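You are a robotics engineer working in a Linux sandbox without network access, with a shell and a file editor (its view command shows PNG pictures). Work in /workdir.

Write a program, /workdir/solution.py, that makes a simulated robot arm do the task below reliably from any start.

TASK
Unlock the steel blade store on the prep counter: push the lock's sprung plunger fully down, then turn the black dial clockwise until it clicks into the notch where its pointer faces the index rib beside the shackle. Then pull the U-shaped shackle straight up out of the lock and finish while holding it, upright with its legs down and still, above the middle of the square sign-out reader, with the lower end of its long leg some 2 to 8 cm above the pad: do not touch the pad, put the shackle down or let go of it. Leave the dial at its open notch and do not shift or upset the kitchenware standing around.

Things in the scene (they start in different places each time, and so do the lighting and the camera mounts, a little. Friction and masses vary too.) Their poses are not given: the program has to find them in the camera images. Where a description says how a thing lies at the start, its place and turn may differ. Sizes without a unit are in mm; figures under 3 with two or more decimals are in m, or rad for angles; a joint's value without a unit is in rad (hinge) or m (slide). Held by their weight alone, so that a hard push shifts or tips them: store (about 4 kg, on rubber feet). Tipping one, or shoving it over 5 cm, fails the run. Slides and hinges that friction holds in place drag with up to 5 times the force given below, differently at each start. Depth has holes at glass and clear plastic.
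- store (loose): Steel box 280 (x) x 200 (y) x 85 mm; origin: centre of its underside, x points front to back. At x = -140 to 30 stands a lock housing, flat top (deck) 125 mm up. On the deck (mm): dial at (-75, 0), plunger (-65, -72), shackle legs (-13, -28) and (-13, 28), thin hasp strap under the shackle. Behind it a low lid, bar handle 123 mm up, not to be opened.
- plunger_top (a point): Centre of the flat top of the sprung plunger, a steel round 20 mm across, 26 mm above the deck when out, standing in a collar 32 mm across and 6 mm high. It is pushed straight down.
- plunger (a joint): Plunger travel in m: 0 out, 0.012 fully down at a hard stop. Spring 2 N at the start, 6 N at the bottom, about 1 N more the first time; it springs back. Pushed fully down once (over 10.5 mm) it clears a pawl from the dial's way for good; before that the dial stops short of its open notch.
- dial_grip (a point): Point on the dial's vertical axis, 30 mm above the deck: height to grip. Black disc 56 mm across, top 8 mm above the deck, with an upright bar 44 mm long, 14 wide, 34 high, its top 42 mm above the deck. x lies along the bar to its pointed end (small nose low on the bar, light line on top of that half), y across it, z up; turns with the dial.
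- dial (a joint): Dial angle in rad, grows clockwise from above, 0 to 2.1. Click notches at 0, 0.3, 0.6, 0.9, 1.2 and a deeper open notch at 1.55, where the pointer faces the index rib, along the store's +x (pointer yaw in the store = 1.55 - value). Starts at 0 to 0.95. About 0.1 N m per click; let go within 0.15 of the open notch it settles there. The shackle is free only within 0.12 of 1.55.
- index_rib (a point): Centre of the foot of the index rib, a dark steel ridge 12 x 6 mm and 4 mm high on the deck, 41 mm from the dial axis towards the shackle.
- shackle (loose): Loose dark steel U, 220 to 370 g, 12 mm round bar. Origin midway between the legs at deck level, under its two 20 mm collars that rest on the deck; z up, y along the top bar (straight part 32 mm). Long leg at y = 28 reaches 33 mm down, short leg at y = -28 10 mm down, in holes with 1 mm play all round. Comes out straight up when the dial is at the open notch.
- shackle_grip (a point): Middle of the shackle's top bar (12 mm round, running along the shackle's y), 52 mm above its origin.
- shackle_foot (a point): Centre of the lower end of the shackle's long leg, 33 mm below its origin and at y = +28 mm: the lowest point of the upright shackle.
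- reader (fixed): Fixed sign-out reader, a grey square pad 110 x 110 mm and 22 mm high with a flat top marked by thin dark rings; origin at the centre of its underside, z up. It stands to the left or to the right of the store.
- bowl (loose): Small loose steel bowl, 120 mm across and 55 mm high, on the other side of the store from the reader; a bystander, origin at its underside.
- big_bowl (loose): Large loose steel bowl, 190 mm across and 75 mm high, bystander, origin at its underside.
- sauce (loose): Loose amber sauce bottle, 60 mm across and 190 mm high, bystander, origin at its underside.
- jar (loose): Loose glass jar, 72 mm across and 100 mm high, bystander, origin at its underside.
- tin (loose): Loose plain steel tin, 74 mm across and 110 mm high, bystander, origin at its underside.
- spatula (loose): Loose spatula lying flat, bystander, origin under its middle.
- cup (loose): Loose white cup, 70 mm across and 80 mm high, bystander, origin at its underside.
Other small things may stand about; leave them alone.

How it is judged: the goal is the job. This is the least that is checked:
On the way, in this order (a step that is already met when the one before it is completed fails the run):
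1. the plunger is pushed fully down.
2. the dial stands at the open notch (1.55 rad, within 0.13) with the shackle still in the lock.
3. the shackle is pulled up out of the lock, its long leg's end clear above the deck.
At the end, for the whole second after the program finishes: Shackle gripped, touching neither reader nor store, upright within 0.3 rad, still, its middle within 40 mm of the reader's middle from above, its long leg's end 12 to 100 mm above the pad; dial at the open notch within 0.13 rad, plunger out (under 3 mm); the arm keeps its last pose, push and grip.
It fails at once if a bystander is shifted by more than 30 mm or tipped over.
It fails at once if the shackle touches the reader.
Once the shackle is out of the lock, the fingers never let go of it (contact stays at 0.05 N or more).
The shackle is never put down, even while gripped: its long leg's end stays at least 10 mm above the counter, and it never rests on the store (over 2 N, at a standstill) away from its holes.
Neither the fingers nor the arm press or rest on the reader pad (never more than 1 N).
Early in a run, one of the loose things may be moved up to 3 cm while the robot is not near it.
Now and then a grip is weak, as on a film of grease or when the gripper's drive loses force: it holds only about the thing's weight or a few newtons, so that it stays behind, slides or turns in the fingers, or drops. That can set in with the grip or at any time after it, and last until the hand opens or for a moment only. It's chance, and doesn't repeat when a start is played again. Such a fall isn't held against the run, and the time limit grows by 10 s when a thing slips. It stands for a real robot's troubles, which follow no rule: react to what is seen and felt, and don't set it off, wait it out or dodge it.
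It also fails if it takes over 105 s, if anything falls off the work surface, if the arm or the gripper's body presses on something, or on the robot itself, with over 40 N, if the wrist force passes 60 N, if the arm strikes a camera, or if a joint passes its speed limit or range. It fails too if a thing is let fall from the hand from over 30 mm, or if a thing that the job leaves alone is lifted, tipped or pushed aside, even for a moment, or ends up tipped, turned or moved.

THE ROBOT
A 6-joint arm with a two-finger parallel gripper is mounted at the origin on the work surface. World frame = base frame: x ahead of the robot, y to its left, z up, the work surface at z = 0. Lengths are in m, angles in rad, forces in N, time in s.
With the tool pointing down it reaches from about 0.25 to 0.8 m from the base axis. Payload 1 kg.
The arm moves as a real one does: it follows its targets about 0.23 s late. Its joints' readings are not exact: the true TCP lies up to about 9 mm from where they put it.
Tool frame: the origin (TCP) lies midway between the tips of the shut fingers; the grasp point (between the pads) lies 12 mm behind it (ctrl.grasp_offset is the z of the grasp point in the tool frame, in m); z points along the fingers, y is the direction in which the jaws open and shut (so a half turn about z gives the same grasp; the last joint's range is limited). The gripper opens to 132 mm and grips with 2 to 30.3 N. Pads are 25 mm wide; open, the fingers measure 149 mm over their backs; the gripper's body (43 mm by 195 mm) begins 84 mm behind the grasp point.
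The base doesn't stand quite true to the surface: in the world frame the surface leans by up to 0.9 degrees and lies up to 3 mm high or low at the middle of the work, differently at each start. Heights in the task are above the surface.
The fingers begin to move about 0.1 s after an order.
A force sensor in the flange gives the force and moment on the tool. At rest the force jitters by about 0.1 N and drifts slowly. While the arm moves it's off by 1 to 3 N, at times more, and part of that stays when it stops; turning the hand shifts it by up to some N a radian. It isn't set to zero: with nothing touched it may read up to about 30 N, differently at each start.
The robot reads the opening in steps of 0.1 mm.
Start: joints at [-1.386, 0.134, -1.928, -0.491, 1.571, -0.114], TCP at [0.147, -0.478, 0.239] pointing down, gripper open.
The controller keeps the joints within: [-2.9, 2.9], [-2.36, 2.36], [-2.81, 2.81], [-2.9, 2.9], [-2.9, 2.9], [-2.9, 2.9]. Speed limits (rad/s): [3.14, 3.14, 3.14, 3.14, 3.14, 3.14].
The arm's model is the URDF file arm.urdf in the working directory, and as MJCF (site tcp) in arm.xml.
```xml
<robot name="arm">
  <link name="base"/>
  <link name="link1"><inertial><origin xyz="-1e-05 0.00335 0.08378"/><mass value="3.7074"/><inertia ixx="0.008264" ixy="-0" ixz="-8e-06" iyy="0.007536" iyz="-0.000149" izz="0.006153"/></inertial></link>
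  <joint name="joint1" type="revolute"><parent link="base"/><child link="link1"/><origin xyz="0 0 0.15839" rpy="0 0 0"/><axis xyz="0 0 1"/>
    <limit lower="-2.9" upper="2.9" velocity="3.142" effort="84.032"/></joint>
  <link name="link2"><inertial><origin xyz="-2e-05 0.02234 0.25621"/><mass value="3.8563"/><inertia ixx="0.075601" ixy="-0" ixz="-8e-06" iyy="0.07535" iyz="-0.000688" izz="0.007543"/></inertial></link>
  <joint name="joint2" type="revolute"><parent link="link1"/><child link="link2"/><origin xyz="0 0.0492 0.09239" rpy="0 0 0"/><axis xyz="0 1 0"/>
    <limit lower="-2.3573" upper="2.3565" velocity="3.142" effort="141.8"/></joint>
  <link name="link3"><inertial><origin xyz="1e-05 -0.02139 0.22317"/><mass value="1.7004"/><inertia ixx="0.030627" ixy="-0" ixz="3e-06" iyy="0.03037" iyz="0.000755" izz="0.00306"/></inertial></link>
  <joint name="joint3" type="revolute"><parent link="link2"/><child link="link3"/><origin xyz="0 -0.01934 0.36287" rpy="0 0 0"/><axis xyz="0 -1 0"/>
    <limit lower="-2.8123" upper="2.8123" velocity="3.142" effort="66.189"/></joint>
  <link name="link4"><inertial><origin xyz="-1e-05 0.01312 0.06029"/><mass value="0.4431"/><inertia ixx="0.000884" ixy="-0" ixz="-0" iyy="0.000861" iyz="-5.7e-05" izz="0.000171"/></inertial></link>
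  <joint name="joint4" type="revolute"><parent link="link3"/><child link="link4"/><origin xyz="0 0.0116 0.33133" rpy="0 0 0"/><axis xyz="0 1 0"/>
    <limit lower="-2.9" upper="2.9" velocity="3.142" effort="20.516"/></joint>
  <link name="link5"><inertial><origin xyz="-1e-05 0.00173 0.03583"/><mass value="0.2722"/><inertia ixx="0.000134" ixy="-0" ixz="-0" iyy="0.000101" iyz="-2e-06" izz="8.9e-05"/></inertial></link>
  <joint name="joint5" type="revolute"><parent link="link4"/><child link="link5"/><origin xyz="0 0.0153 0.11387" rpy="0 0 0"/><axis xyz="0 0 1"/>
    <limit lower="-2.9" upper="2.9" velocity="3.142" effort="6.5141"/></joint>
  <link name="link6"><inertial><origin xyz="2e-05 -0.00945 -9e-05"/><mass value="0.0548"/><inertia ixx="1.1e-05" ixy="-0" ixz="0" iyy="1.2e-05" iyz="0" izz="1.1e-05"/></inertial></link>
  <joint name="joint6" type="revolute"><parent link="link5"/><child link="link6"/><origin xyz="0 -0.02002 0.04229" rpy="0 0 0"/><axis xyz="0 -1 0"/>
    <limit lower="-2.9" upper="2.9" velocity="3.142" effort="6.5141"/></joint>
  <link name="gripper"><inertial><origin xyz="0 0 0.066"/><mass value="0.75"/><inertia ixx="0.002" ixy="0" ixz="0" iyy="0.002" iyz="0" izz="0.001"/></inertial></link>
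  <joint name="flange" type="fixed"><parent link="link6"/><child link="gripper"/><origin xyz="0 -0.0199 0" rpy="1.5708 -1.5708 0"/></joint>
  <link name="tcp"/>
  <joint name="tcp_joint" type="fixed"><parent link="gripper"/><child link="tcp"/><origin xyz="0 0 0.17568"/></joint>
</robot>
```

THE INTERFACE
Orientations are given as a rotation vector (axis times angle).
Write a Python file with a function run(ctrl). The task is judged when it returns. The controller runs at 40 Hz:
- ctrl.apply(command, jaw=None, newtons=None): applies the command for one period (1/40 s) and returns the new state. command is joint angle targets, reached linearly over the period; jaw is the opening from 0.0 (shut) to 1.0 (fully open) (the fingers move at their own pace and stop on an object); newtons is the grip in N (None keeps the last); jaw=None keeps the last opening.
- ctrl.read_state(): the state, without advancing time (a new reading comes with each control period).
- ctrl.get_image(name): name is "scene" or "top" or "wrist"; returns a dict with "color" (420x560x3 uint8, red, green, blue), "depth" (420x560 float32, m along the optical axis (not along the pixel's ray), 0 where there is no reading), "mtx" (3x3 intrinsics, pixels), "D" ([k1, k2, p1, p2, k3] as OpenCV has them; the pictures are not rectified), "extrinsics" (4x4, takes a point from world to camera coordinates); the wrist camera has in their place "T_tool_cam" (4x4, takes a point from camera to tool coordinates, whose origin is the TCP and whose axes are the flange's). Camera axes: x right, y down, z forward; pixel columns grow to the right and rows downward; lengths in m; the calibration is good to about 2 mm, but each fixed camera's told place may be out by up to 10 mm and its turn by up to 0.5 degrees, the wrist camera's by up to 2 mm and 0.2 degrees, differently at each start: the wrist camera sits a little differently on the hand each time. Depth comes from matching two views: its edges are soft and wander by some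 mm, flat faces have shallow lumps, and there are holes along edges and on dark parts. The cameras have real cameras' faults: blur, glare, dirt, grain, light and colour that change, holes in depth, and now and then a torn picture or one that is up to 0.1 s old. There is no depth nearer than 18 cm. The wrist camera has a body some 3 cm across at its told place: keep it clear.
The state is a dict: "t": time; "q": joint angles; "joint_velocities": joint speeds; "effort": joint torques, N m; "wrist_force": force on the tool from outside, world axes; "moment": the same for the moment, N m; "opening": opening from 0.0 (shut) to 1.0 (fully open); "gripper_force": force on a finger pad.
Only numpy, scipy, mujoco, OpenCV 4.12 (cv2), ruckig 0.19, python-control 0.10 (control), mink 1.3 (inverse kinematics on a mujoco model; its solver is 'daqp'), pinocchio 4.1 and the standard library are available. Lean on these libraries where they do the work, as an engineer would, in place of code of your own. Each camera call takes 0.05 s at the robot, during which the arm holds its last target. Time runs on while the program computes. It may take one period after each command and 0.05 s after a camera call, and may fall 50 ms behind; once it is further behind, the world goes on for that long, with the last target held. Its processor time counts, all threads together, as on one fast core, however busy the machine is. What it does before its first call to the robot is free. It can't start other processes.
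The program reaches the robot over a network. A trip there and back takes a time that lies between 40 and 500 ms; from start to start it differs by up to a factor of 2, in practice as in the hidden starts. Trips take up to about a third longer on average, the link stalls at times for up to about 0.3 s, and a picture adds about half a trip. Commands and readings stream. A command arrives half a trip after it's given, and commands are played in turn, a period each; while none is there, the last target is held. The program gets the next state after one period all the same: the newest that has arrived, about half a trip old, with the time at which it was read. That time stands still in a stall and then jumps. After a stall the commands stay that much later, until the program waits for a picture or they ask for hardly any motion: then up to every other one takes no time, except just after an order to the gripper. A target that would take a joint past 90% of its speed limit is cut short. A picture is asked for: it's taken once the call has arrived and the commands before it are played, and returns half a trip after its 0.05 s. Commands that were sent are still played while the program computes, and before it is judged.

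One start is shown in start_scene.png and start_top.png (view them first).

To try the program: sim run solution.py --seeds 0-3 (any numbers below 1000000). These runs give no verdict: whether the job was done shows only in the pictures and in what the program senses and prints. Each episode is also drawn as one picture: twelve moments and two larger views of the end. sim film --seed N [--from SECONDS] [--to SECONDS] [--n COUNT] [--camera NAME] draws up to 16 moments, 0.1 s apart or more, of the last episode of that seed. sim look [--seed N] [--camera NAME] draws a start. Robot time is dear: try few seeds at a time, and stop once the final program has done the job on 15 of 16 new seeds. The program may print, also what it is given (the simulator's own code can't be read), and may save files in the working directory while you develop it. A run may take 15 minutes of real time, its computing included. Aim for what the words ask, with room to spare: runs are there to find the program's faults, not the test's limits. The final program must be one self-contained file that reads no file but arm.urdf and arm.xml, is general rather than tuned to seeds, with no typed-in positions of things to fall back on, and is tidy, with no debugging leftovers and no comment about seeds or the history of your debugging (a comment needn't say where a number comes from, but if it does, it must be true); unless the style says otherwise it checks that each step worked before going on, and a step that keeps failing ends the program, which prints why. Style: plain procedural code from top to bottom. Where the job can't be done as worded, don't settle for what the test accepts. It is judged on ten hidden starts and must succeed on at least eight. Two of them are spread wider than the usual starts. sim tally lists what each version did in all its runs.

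```bash
cd /workdir; ls -la; cat arm.xml; sim --help; nproc
```

View /workdir/start_scene.png

View /workdir/start_top.png

```text
total 512
drwxr-xr-x  3 agent agent   4096 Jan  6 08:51 .
drwxr-xr-x 23 root  root    4096 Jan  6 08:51 ..
-rw-r--r--  1 agent agent   3039 Jan  1  1970 arm.urdf
-rw-r--r--  1 agent agent   2076 Jan  1  1970 arm.xml
drwxr-xr-x  2 agent agent   4096 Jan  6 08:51 pics
-rw-r--r--  1 agent agent 242894 Jan  1  1970 start_scene.png
-rw-r--r--  1 agent agent 256202 Jan  1  1970 start_top.png
<mujoco model="arm">
  <compiler angle="radian" eulerseq="XYZ"/>
  <worldbody>
    <body name="link1" pos="0 0 0.15839" euler="0 0 0">
      <joint name="joint1" axis="0 0 1" range="-2.9 2.9" armature="2.34"/>
      <inertial pos="-1e-05 0.00335 0.08378" mass="3.7074" fullinertia="0.008264 0.007536 0.006153 -0 -8e-06 -0.000149"/>
      <body name="link2" pos="0 0.0492 0.09239" euler="0 0 0">
        <joint name="joint2" axis="0 1 0" range="-2.3573 2.3565" armature="3.98"/>
        <inertial pos="-2e-05 0.02234 0.25621" mass="3.8563" fullinertia="0.075601 0.07535 0.007543 -0 -8e-06 -0.000688"/>
        <body name="link3" pos="0 -0.01934 0.36287" euler="0 0 0">
          <joint name="joint3" axis="0 -1 0" range="-2.8123 2.8123" armature="1.46"/>
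          <inertial pos="1e-05 -0.02139 0.22317" mass="1.7004" fullinertia="0.030627 0.03037 0.00306 -0 3e-06 0.000755"/>
          <body name="link4" pos="0 0.0116 0.33133" euler="0 0 0">
            <joint name="joint4" axis="0 1 0" range="-2.9 2.9" armature="0.146"/>
            <inertial pos="-1e-05 0.01312 0.06029" mass="0.4431" fullinertia="0.000884 0.000861 0.000171 -0 -0 -5.7e-05"/>
            <body name="link5" pos="0 0.0153 0.11387" euler="0 0 0">
              <joint name="joint5" axis="0 0 1" range="-2.9 2.9" armature="0.0168"/>
              <inertial pos="-1e-05 0.00173 0.03583" mass="0.2722" fullinertia="0.000134 0.000101 8.9e-05 -0 -0 -2e-06"/>
              <body name="link6" pos="0 -0.02002 0.04229" euler="0 0 0">
                <joint name="joint6" axis="0 -1 0" range="-2.9 2.9" armature="0.0132"/>
                <inertial pos="2e-05 -0.00945 -9e-05" mass="0.0548" fullinertia="1.1e-05 1.2e-05 1.1e-05 -0 0 0"/>
                <body name="gripper" pos="0 -0.0199 0" euler="1.5708 -1.5708 0">
                  <inertial pos="0 0 0.066" mass="0.75" diaginertia="0.002 0.002 0.001"/>
                  <site name="tcp" pos="0 0 0.17568"/>
                </body>
              </body>
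            </body>
          </body>
        </body>
      </body>
    </body>
  </worldbody>
</mujoco>usage: sim [-h] {run,look,film,tally} ...

positional arguments:
  {run,look,film,tally}

options:
  -h, --help            show this help message and exit
4
```

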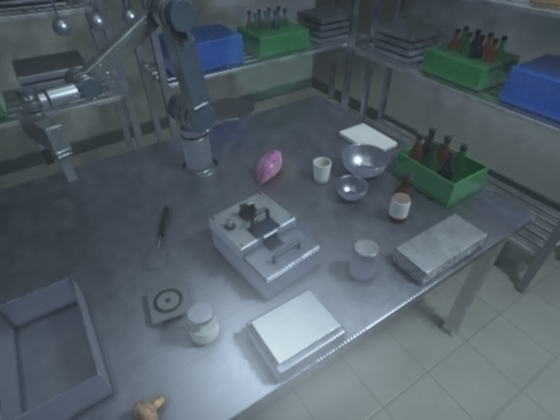

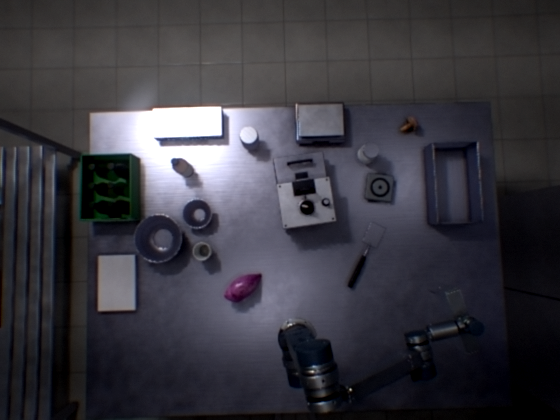

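```bash
cd /workdir; for c in run look film tally; do sim $c --help; done; ls pics; python -c "import matplotlib; print(matplotlib.__version__)"; python -V
cat > cap0.py <<'E'
import numpy as np, pickle, time
def run(ctrl):
    s=ctrl.read_state(); print(s, ctrl.grasp_offset, [a for a in dir(ctrl) if not a.startswith('_')])
    d={}
    for n in ['top','scene','wrist']:
        d[n]=ctrl.get_image(n); print(n, ctrl.read_state()['t'], {k:v for k,v in d[n].items() if k not in('color','depth')})
    d['s']=s
    import os
    pickle.dump(d,open('/workdir/data/cap_%d.pkl'%(time.time()*1000%1e9),'wb'))
E
mkdir -p data; sim run cap0.py --seeds 0-0; ls data pics
```

```text
usage: sim run [-h] [--seeds SEEDS] [--film] program

positional arguments:
  program

options:
  -h, --help     show this help message and exit
  --seeds SEEDS
  --film
usage: sim look [-h] [--seed SEED] [--camera CAMERA]

options:
  -h, --help       show this help message and exit
  --seed SEED
  --camera CAMERA
usage: sim film [-h] [--seed SEED] [--from START] [--to STOP] [--n N]
                [--camera CAMERA]

options:
  -h, --help       show this help message and exit
  --seed SEED
  --from START
  --to STOP
  --n N
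  --camera CAMERA
usage: sim tally [-h] [program]

positional arguments:
  program

options:
  -h, --help  show this help message and exit
3.11.2
Python 3.13.15
seed 0: ran (2.69 s)
  peaks (forces smoothed over 0.04 s; joint_speed as a share of its limit): {'wrist_N': 0.02, 'joint_speed': 0.0}
  printed:
    {'t': 0.0, 'q': array([-1.38579866,  0.13447262, -1.92933244, -0.490618  ,  1.57079902,
           -0.11380264]), 'joint_velocities': array([ 0.00061112, -0.00067256, -0.00121369, -0.00101822, -0.00166274,
           -0.00039558]), 'effort': array([-3.01380380e-02, -1.20645282e+01,  9.65975930e+00, -1.97032768e+00,
           -1.38929803e-03,  7.23810055e-03]), 'wrist_force': array([ 2.52016306,  4.48177595, -7.48388364]), 'moment': array([ 0.15483728, -0.01264944,  0.04552102]), 'gripper_force': 0.0, 'opening': 0.999855842185129} -0.0115 ['IKError', 'apply', 'get_image', 'grasp_offset', 'read_state']
    top 0.325 {'mtx': array([[373.26333333,   0.        , 279.5       ],
           [  0.        , 373.26333333, 209.5       ],
           [  0.        ,   0.        ,   1.        ]]), 'D': array([-0.05,  0.06,  0.  ,  0.  ,  0.  ]), 'extrinsics': array([[-0.01019108, -0.9999214 , -0.00730298,  0.0479403 ],
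           [-0.99542315,  0.0108387 , -0.09494881,  0.5434294 ],
           [ 0.09502051,  0.00630193, -0.99545537,  1.48076189],
           [ 0.        ,  0.        ,  0.        ,  1.        ]])}
    scene 0.7833 {'mtx': array([[372.505,   0.   , 279.5  ],
           [  0.   , 372.505, 209.5  ],
           [  0.   ,   0.   ,   1.   ]]), 'D': array([-0.05,  0.06,  0.  ,  0.  ,  0.  ]), 'extrinsics': array([[ 0.54154157,  0.84059977,  0.01116946, -0.33061025],
           [ 0.54548362, -0.34124655, -0.76550533, -0.16595573],
           [-0.63967207,  0.42064572, -0.6433326 ,  1.58477195],
           [ 0.        ,  0.        ,  0.        ,  1.        ]])}
    wrist 1.25 {'mtx': array([[292.01666667,   0.        , 279.5       ],
           [  0.        , 296.15833333, 209.5       ],
           [  0.        ,   0.        ,   1.        ]]), 'D': array([-0.0428, -0.001 ,  0.    ,  0.    ,  0.    ]), 'T_tool_cam': array([[ 6.97786105e-04, -9.56847985e-01, -2.90588105e-01,
             8.01279454e-02],
           [ 9.99999749e-01,  6.31486527e-04,  3.21930999e-04,
            -9.71573279e-04],
           [-1.24536555e-04, -2.90588256e-01,  9.56848185e-01,
            -1.55041908e-01],
           [ 0.00000000e+00,  0.00000000e+00,  0.00000000e+00,
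             1.00000000e+00]])}
1 run
data:
cap_226344012.pkl

pics:
```

```bash
cd /workdir; for s in 1 2 3 4 5 6 7 8; do sim look --seed $s --camera top; done; sim look --seed 0 --camera wrist; ls . pics
python - <<'E'
import mujoco, numpy as np
m=mujoco.MjModel.from_xml_path('arm.xml'); d=mujoco.MjData(m)
d.qpos[:]=[-1.386, 0.134, -1.928, -0.491, 1.571, -0.114]; mujoco.mj_kinematics(m,d); print(d.site_xpos, d.site_xmat.reshape(3,3).round(3))
E
```

```text
picture: /workdir/pics/look_1.png
picture: /workdir/pics/look_2.png
picture: /workdir/pics/look_3.png
picture: /workdir/pics/look_4.png
picture: /workdir/pics/look_5.png
picture: /workdir/pics/look_6.png
picture: /workdir/pics/look_7.png
picture: /workdir/pics/look_8.png
picture: /workdir/pics/look_9.png
.:
arm.urdf
arm.xml
cap0.py
data
pics
start_scene.png
start_top.png

pics:
look_1.png
look_2.png
look_3.png
look_4.png
look_5.png
look_6.png
look_7.png
look_8.png
look_9.png
[[ 0.14711349 -0.47785519  0.23848098]] [[ 0.294 -0.956  0.   ]
 [-0.956 -0.294  0.   ]
 [-0.    -0.    -1.   ]]
```

```bash
cd /workdir; python - <<'E'
import cv2, numpy as np
ims=[cv2.imread(f'pics/look_{i}.png') for i in range(1,10)]
print([i.shape for i in ims])
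cv2.imwrite('m.png',np.vstack([np.hstack(ims[i:i+3]) for i in (0,3,6)]))
E
```

View /workdir/m.png

```text
[(420, 560, 3), (420, 560, 3), (420, 560, 3), (420, 560, 3), (420, 560, 3), (420, 560, 3), (420, 560, 3), (420, 560, 3), (420, 560, 3)]
```

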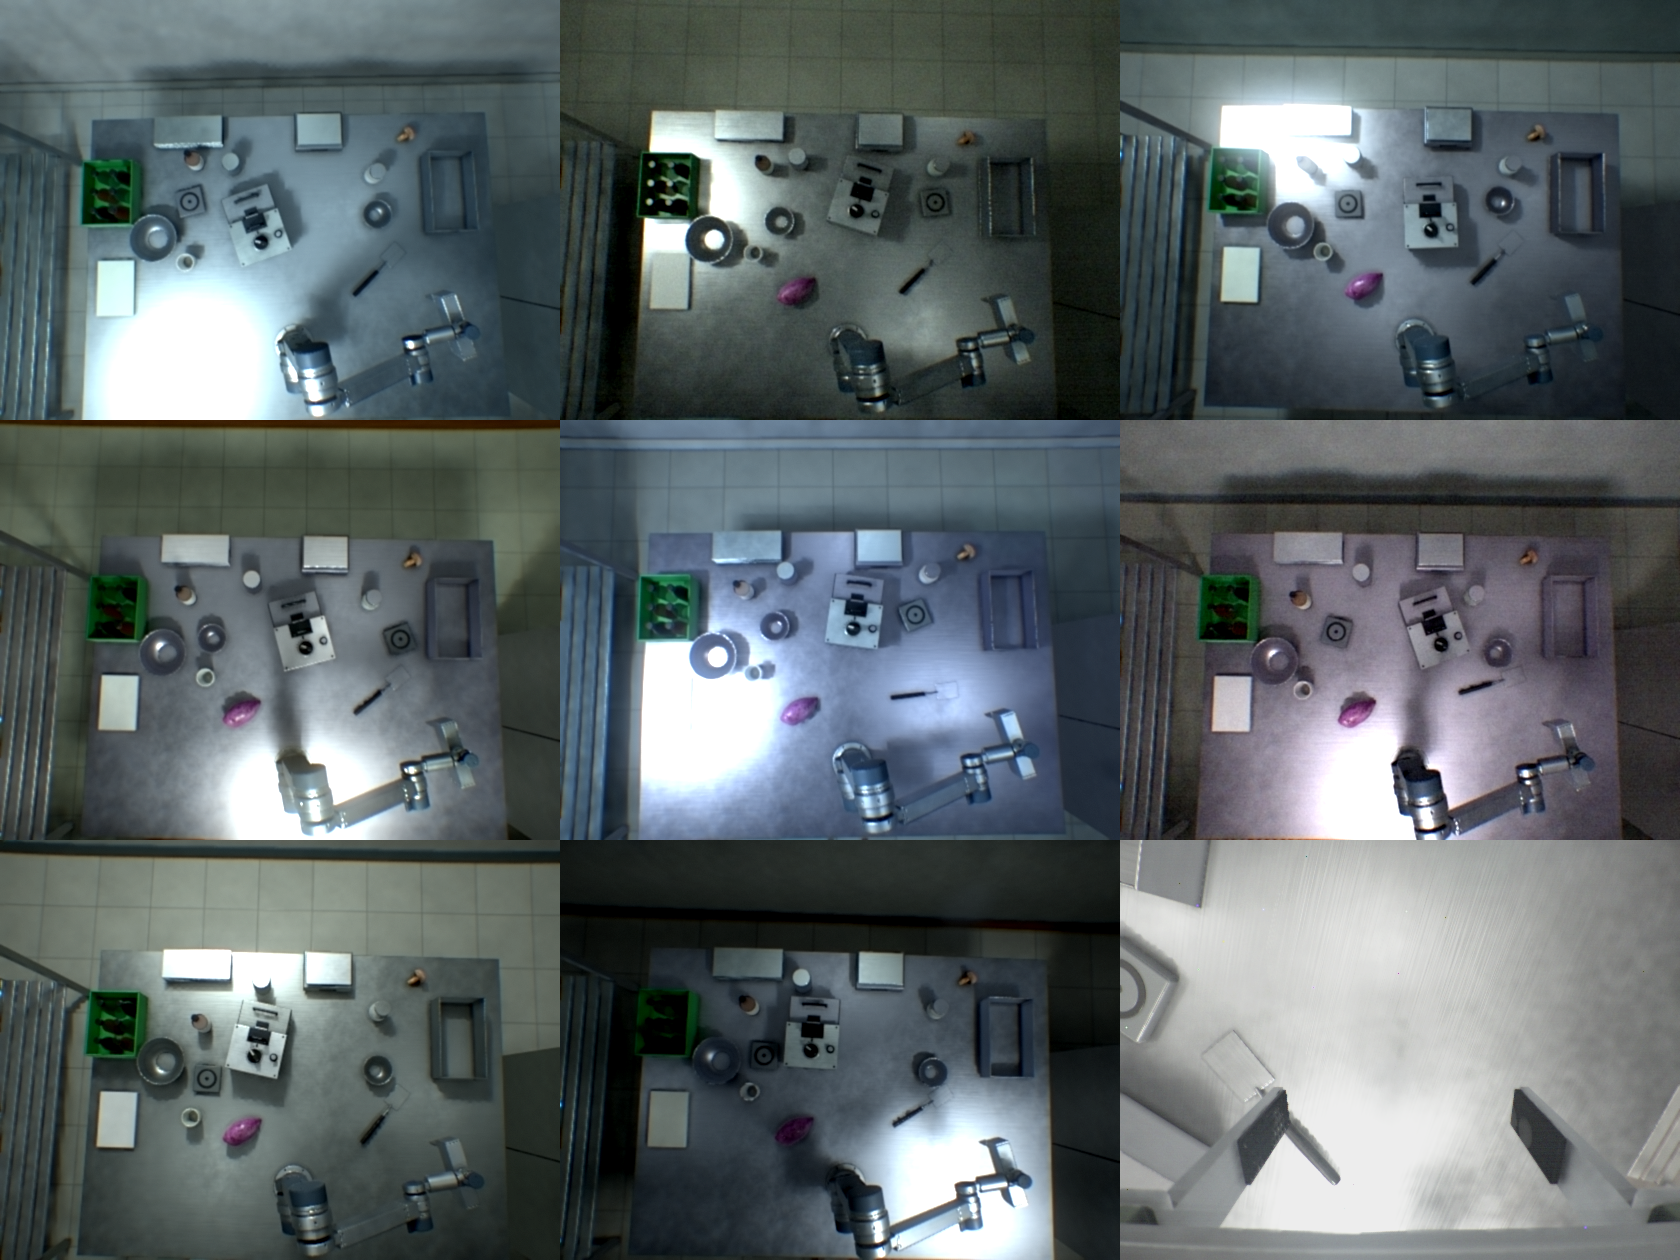

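```bash
cd /workdir; cat > v.py <<'E'
import numpy as np, cv2, pickle, glob
import matplotlib; matplotlib.use('Agg'); import matplotlib.pyplot as plt
def cloud(im,T):
    v,u=np.mgrid[:420,:560]
    n=cv2.undistortPoints(np.c_[u.ravel(),v.ravel()].astype(np.float32)[:,None],im['mtx'],im['D']).reshape(420,560,2)
    z=im['depth'].astype(float).copy(); z[z==0]=np.nan
    P=np.dstack([n*z[...,None],z]); return P@T[:3,:3].T+T[:3,3]
E
python - <<'E'
from v import *
d=pickle.load(open(glob.glob('data/cap*')[0],'rb'))
f,a=plt.subplots(2,2,figsize=(18,13))
for i,n in enumerate(['top','scene']):
    P=cloud(d[n],np.linalg.inv(d[n]['extrinsics']))
    a[i,0].imshow(P[...,2],vmin=-.02,vmax=.18,cmap='turbo'); a[i,1].imshow(P[...,2],vmin=-.02,vmax=.04,cmap='turbo')
for x in a[0]: x.set_xlim(80,500); x.set_ylim(380,90)
plt.tight_layout(); plt.savefig('m.png',dpi=90)
E
```

View /workdir/m.png

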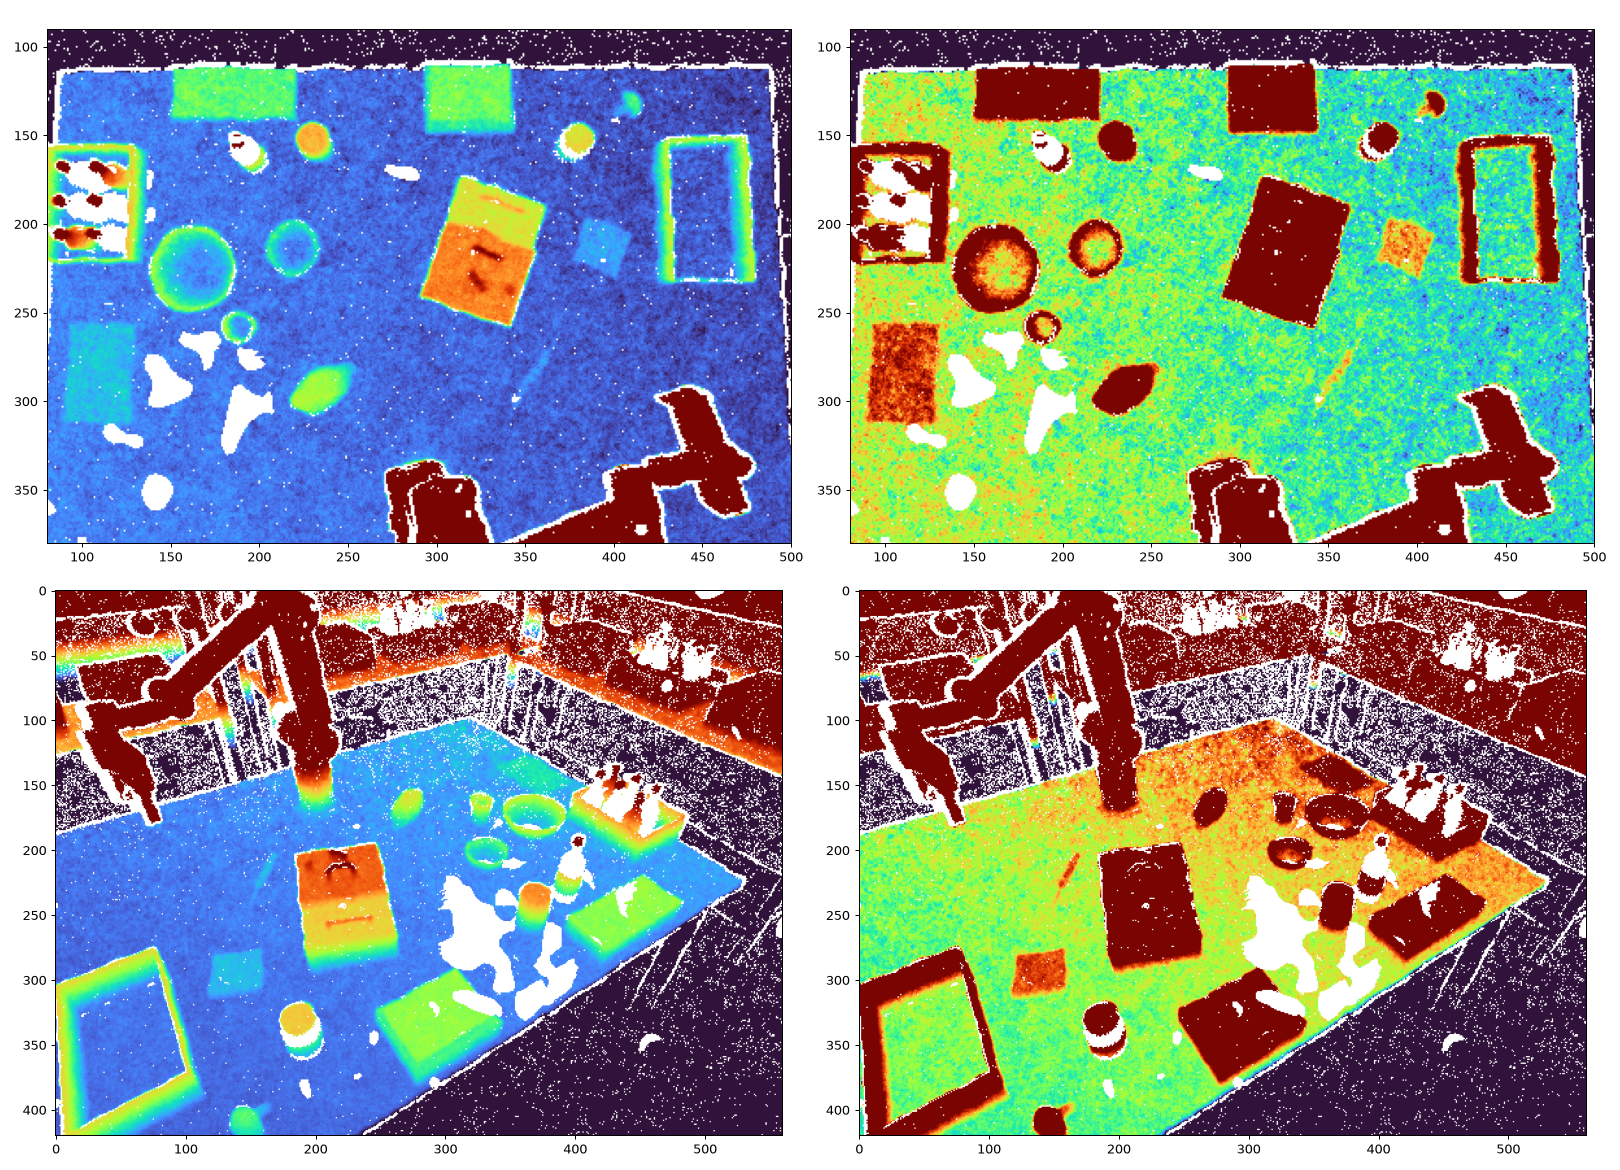

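```bash
cd /workdir; cat > base.py <<'E'
import cv2
import mujoco
import numpy as np
from scipy.optimize import least_squares
from scipy.spatial.transform import Rotation

cv2.setNumThreads(1)
DT = 1 / 40
MODEL = mujoco.MjModel.from_xml_path("arm.xml")
DATA = mujoco.MjData(MODEL)

def fk(q):
    DATA.qpos[:] = q
    mujoco.mj_kinematics(MODEL, DATA)
    T = np.eye(4)
    T[:3, :3] = DATA.site_xmat[0].reshape(3, 3)
    T[:3, 3] = DATA.site_xpos[0]
    return T

def ik(T, q):
    q = np.array(q); J = np.zeros((6, 6))
    for _ in range(30):
        now = fk(q)
        e = np.r_[T[:3, 3] - now[:3, 3], cv2.Rodrigues(T[:3, :3] @ now[:3, :3].T)[0].ravel()]
        if np.abs(e).max() < 2e-5: return q
        mujoco.mj_comPos(MODEL, DATA)
        mujoco.mj_jacSite(MODEL, DATA, J[:3], J[3:], 0)
        q += np.clip(np.linalg.solve(J.T @ J + 1e-6*np.eye(6), J.T @ e), -.3, .3)
    raise RuntimeError('ik')

def pose(p, yaw=0.):
    T = np.eye(4); T[:3,:3] = Rotation.from_euler('z', yaw).as_matrix(); T[:3,3] = p; return T
DOWN = np.diag([1.,-1,-1,1])

def cloud(im, T):
    v,u=np.mgrid[:420,:560]
    ok = im['depth']>0
    n=cv2.undistortPoints(np.c_[u[ok],v[ok]].astype(np.float32)[:,None],im['mtx'],im['D'])[:,0]
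    z=im['depth'][ok]
    return np.c_[n*z[:,None],z]@T[:3,:3].T+T[:3,3]

CELL=.005; LO=np.array([.1,-.65]); SH=(170,260)
def height_map(P):
    P=P[(P[:,0]>.1)&(P[:,0]<.95)&(np.abs(P[:,1])<.65)&(P[:,2]>-.05)&(P[:,2]<.3)]
    A=np.c_[P[:,:2],np.ones(len(P))]; c=np.array([0,0,np.median(P[P[:,2]<.04,2])])
    for tol in (.025,.015,.008,.008):
        k=np.abs(P[:,2]-A@c)<tol; c=np.linalg.lstsq(A[k],P[k,2],rcond=None)[0]
    ij=((P[:,:2]-LO)/CELL).astype(int).clip(0,np.array(SH)-1)
    H=np.full(SH,-1.); np.maximum.at(H,(ij[:,0],ij[:,1]),P[:,2]-A@c); H[H==-1]=np.nan
    return H,c

def match(maps, layers, yaws, half):
    g=np.arange(-half,half+1)*CELL; X,Y=np.meshgrid(g,g,indexing='ij'); best=(-9,)
    for yaw in yaws:
        x=X*np.cos(yaw)+Y*np.sin(yaw); y=-X*np.sin(yaw)+Y*np.cos(yaw)
        s=0
        for m,f in zip(maps,layers):
            k=f(x,y).astype(np.float32); s=s+cv2.filter2D(m,-1,k/k.sum(),borderType=cv2.BORDER_CONSTANT)
        i=np.unravel_index(s.argmax(),s.shape)
        if s[i]>best[0]: best=(s[i]/1,LO+(np.array(i)+.5)*CELL,yaw)
    return best[0]/len(maps),best[1],best[2]
def band(Hs,lo,hi):
    v=np.array([np.where(np.isnan(H),0,np.where((H>lo)&(H<hi),1,-1)) for H in Hs])
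    return np.where(v[0]!=0,v[0],v[1]).astype(np.float32)
def box(x,y,x0,x1,w): return (x>x0)&(x<x1)&(abs(y)<w)
def coarse(ims):
    Hs,cs=zip(*[height_map(cloud(i,np.linalg.inv(i['extrinsics']))) for i in ims])
    st=match([band(Hs,.11,.145),band(Hs,.075,.11),band(Hs,-1,.06)],
      [lambda x,y:box(x,y,-.14,.03,.1),lambda x,y:box(x,y,.03,.14,.1),lambda x,y:box(x,y,-.16,.16,.12)&~box(x,y,-.145,.145,.105)],np.arange(-np.pi,np.pi,.1),42)
    rd=match([band(Hs,.012,.036),band(Hs,-1,.012)],[lambda x,y:box(x,y,-.055,.055,.055),lambda x,y:box(x,y,-.075,.075,.075)&~box(x,y,-.06,.06,.06)],np.arange(0,np.pi/2,.13),22)
    return st,rd,cs
E
cat base.py > cap1.py; cat >> cap1.py <<'E'
import pickle,time
def run(ctrl):
    log=[]; D={}
    ims=[ctrl.get_image(n) for n in('top','scene')]; D['fixed']=ims
    st,rd,cs=coarse(ims); print(st,rd,cs,ctrl.read_state()['t'])
    q=[ctrl.read_state()['q'].copy()]
    def go(T,dur,jaw=None,joint=False):
        q0=q[0].copy(); q1=ik(T,q0) ; n=int(dur/DT)
        for i in range(1,n+1):
            s=i/n; s=s**3*(10-15*s+6*s*s); q[0]=q0+(q1-q0)*s; log.append((q[0],ctrl.apply(q[0],jaw=jaw)))
    def hold(t):
        for i in range(int(t/DT)): log.append((q[0],ctrl.apply(q[0])))
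    D['views']=[]
    def snap():
        hold(.8); im=ctrl.get_image('wrist'); hold(.05); D['views'].append((im,ctrl.read_state()))
    S=pose([*st[1],cs[0]@[*st[1],1]],st[2]); D['S']=S; D['rd']=rd
    T=fk(q[0]); T[2,3]=.32; go(T,.8)
    go(S@pose([-.07,0,.30])@DOWN,2.5); snap()
    go(S@pose([-.07,0,.215])@DOWN,1); snap()
    go(S@pose([-.065,-.072,.20])@DOWN,1,jaw=0); snap()
    go(S@pose([-.075,0,.20],.8)@DOWN,1,jaw=.3); snap()
    go(S@pose([-.013,0,.21],1.57)@DOWN,1,jaw=.3); snap()
    D['side']=ctrl.get_image('scene')
    go(S@pose([-.013,0,.21],-1.57)@DOWN,2.5,jaw=.3); snap()
    go(pose([*rd[1],.26],st[2])@DOWN,1.5,jaw=1); snap()
    D['log']=log
    pickle.dump(D,open('/workdir/data/w_%.3f_%.3f.pkl'%tuple(st[1]),'wb'))
E
sim run cap1.py --seeds 0-3; ls data
```

```text
seed 0: ran (23.87 s, 0.49 s of it while the program computed)
  peaks (forces smoothed over 0.04 s; joint_speed as a share of its limit): {'wrist_N': 0.74, 'joint_speed': 0.73}
  printed:
    (np.float32(0.8097737), array([ 0.5175, -0.1425]), np.float64(-0.34159265358979063)) (np.float32(0.9222063), array([ 0.5275, -0.4225]), np.float64(1.17)) (array([-0.00189121,  0.01051053,  0.00530036]), array([-0.00689486,  0.01393627,  0.01752464])) 1.275
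seed 1: ran (22.68 s, 0.49 s of it while the program computed)
  peaks (forces smoothed over 0.04 s; joint_speed as a share of its limit): {'wrist_N': 0.63, 'joint_speed': 0.73}
  printed:
    (np.float32(0.7842255), array([0.4775, 0.1625]), np.float64(0.35840734641021)) (np.float32(0.8803599), array([0.5775, 0.4325]), np.float64(0.26)) (array([-0.01423082,  0.00721321,  0.00194164]), array([-0.01106479,  0.00334295,  0.00183593])) 1.0833
seed 2: ran (23.43 s, 0.5 s of it while the program computed)
  peaks (forces smoothed over 0.04 s; joint_speed as a share of its limit): {'wrist_N': 0.64, 'joint_speed': 0.76}
  printed:
    (np.float32(0.8118991), array([ 0.6075, -0.0375]), np.float64(-0.24159265358979054)) (np.float32(0.8676181), array([ 0.5875, -0.3525]), np.float64(0.13)) (array([ 0.00620259,  0.01173745, -0.0018164 ]), array([ 0.00278456,  0.01807993, -0.00238644])) 1.1917
seed 3: ran (23.56 s, 0.49 s of it while the program computed)
  peaks (forces smoothed over 0.04 s; joint_speed as a share of its limit): {'wrist_N': 0.74, 'joint_speed': 0.73}
  printed:
    (np.float32(0.8472891), array([ 0.5125, -0.0525]), np.float64(0.058407346410209726)) (np.float32(0.8977412), array([0.5425, 0.2775]), np.float64(0.0)) (array([ 0.0129416 , -0.00164746, -0.00259163]), array([ 0.01638213,  0.00111825, -0.01696895])) 1.2167
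seed 0 drawn, picture: /workdir/pics/film_5_0.png
seed 1 drawn, picture: /workdir/pics/film_5_1.png
seed 2 drawn, picture: /workdir/pics/film_5_2.png
seed 3 drawn, picture: /workdir/pics/film_5_3.png
4 run
cap_226344012.pkl
w_0.478_0.162.pkl
w_0.513_-0.052.pkl
w_0.517_-0.142.pkl
w_0.608_-0.037.pkl
```

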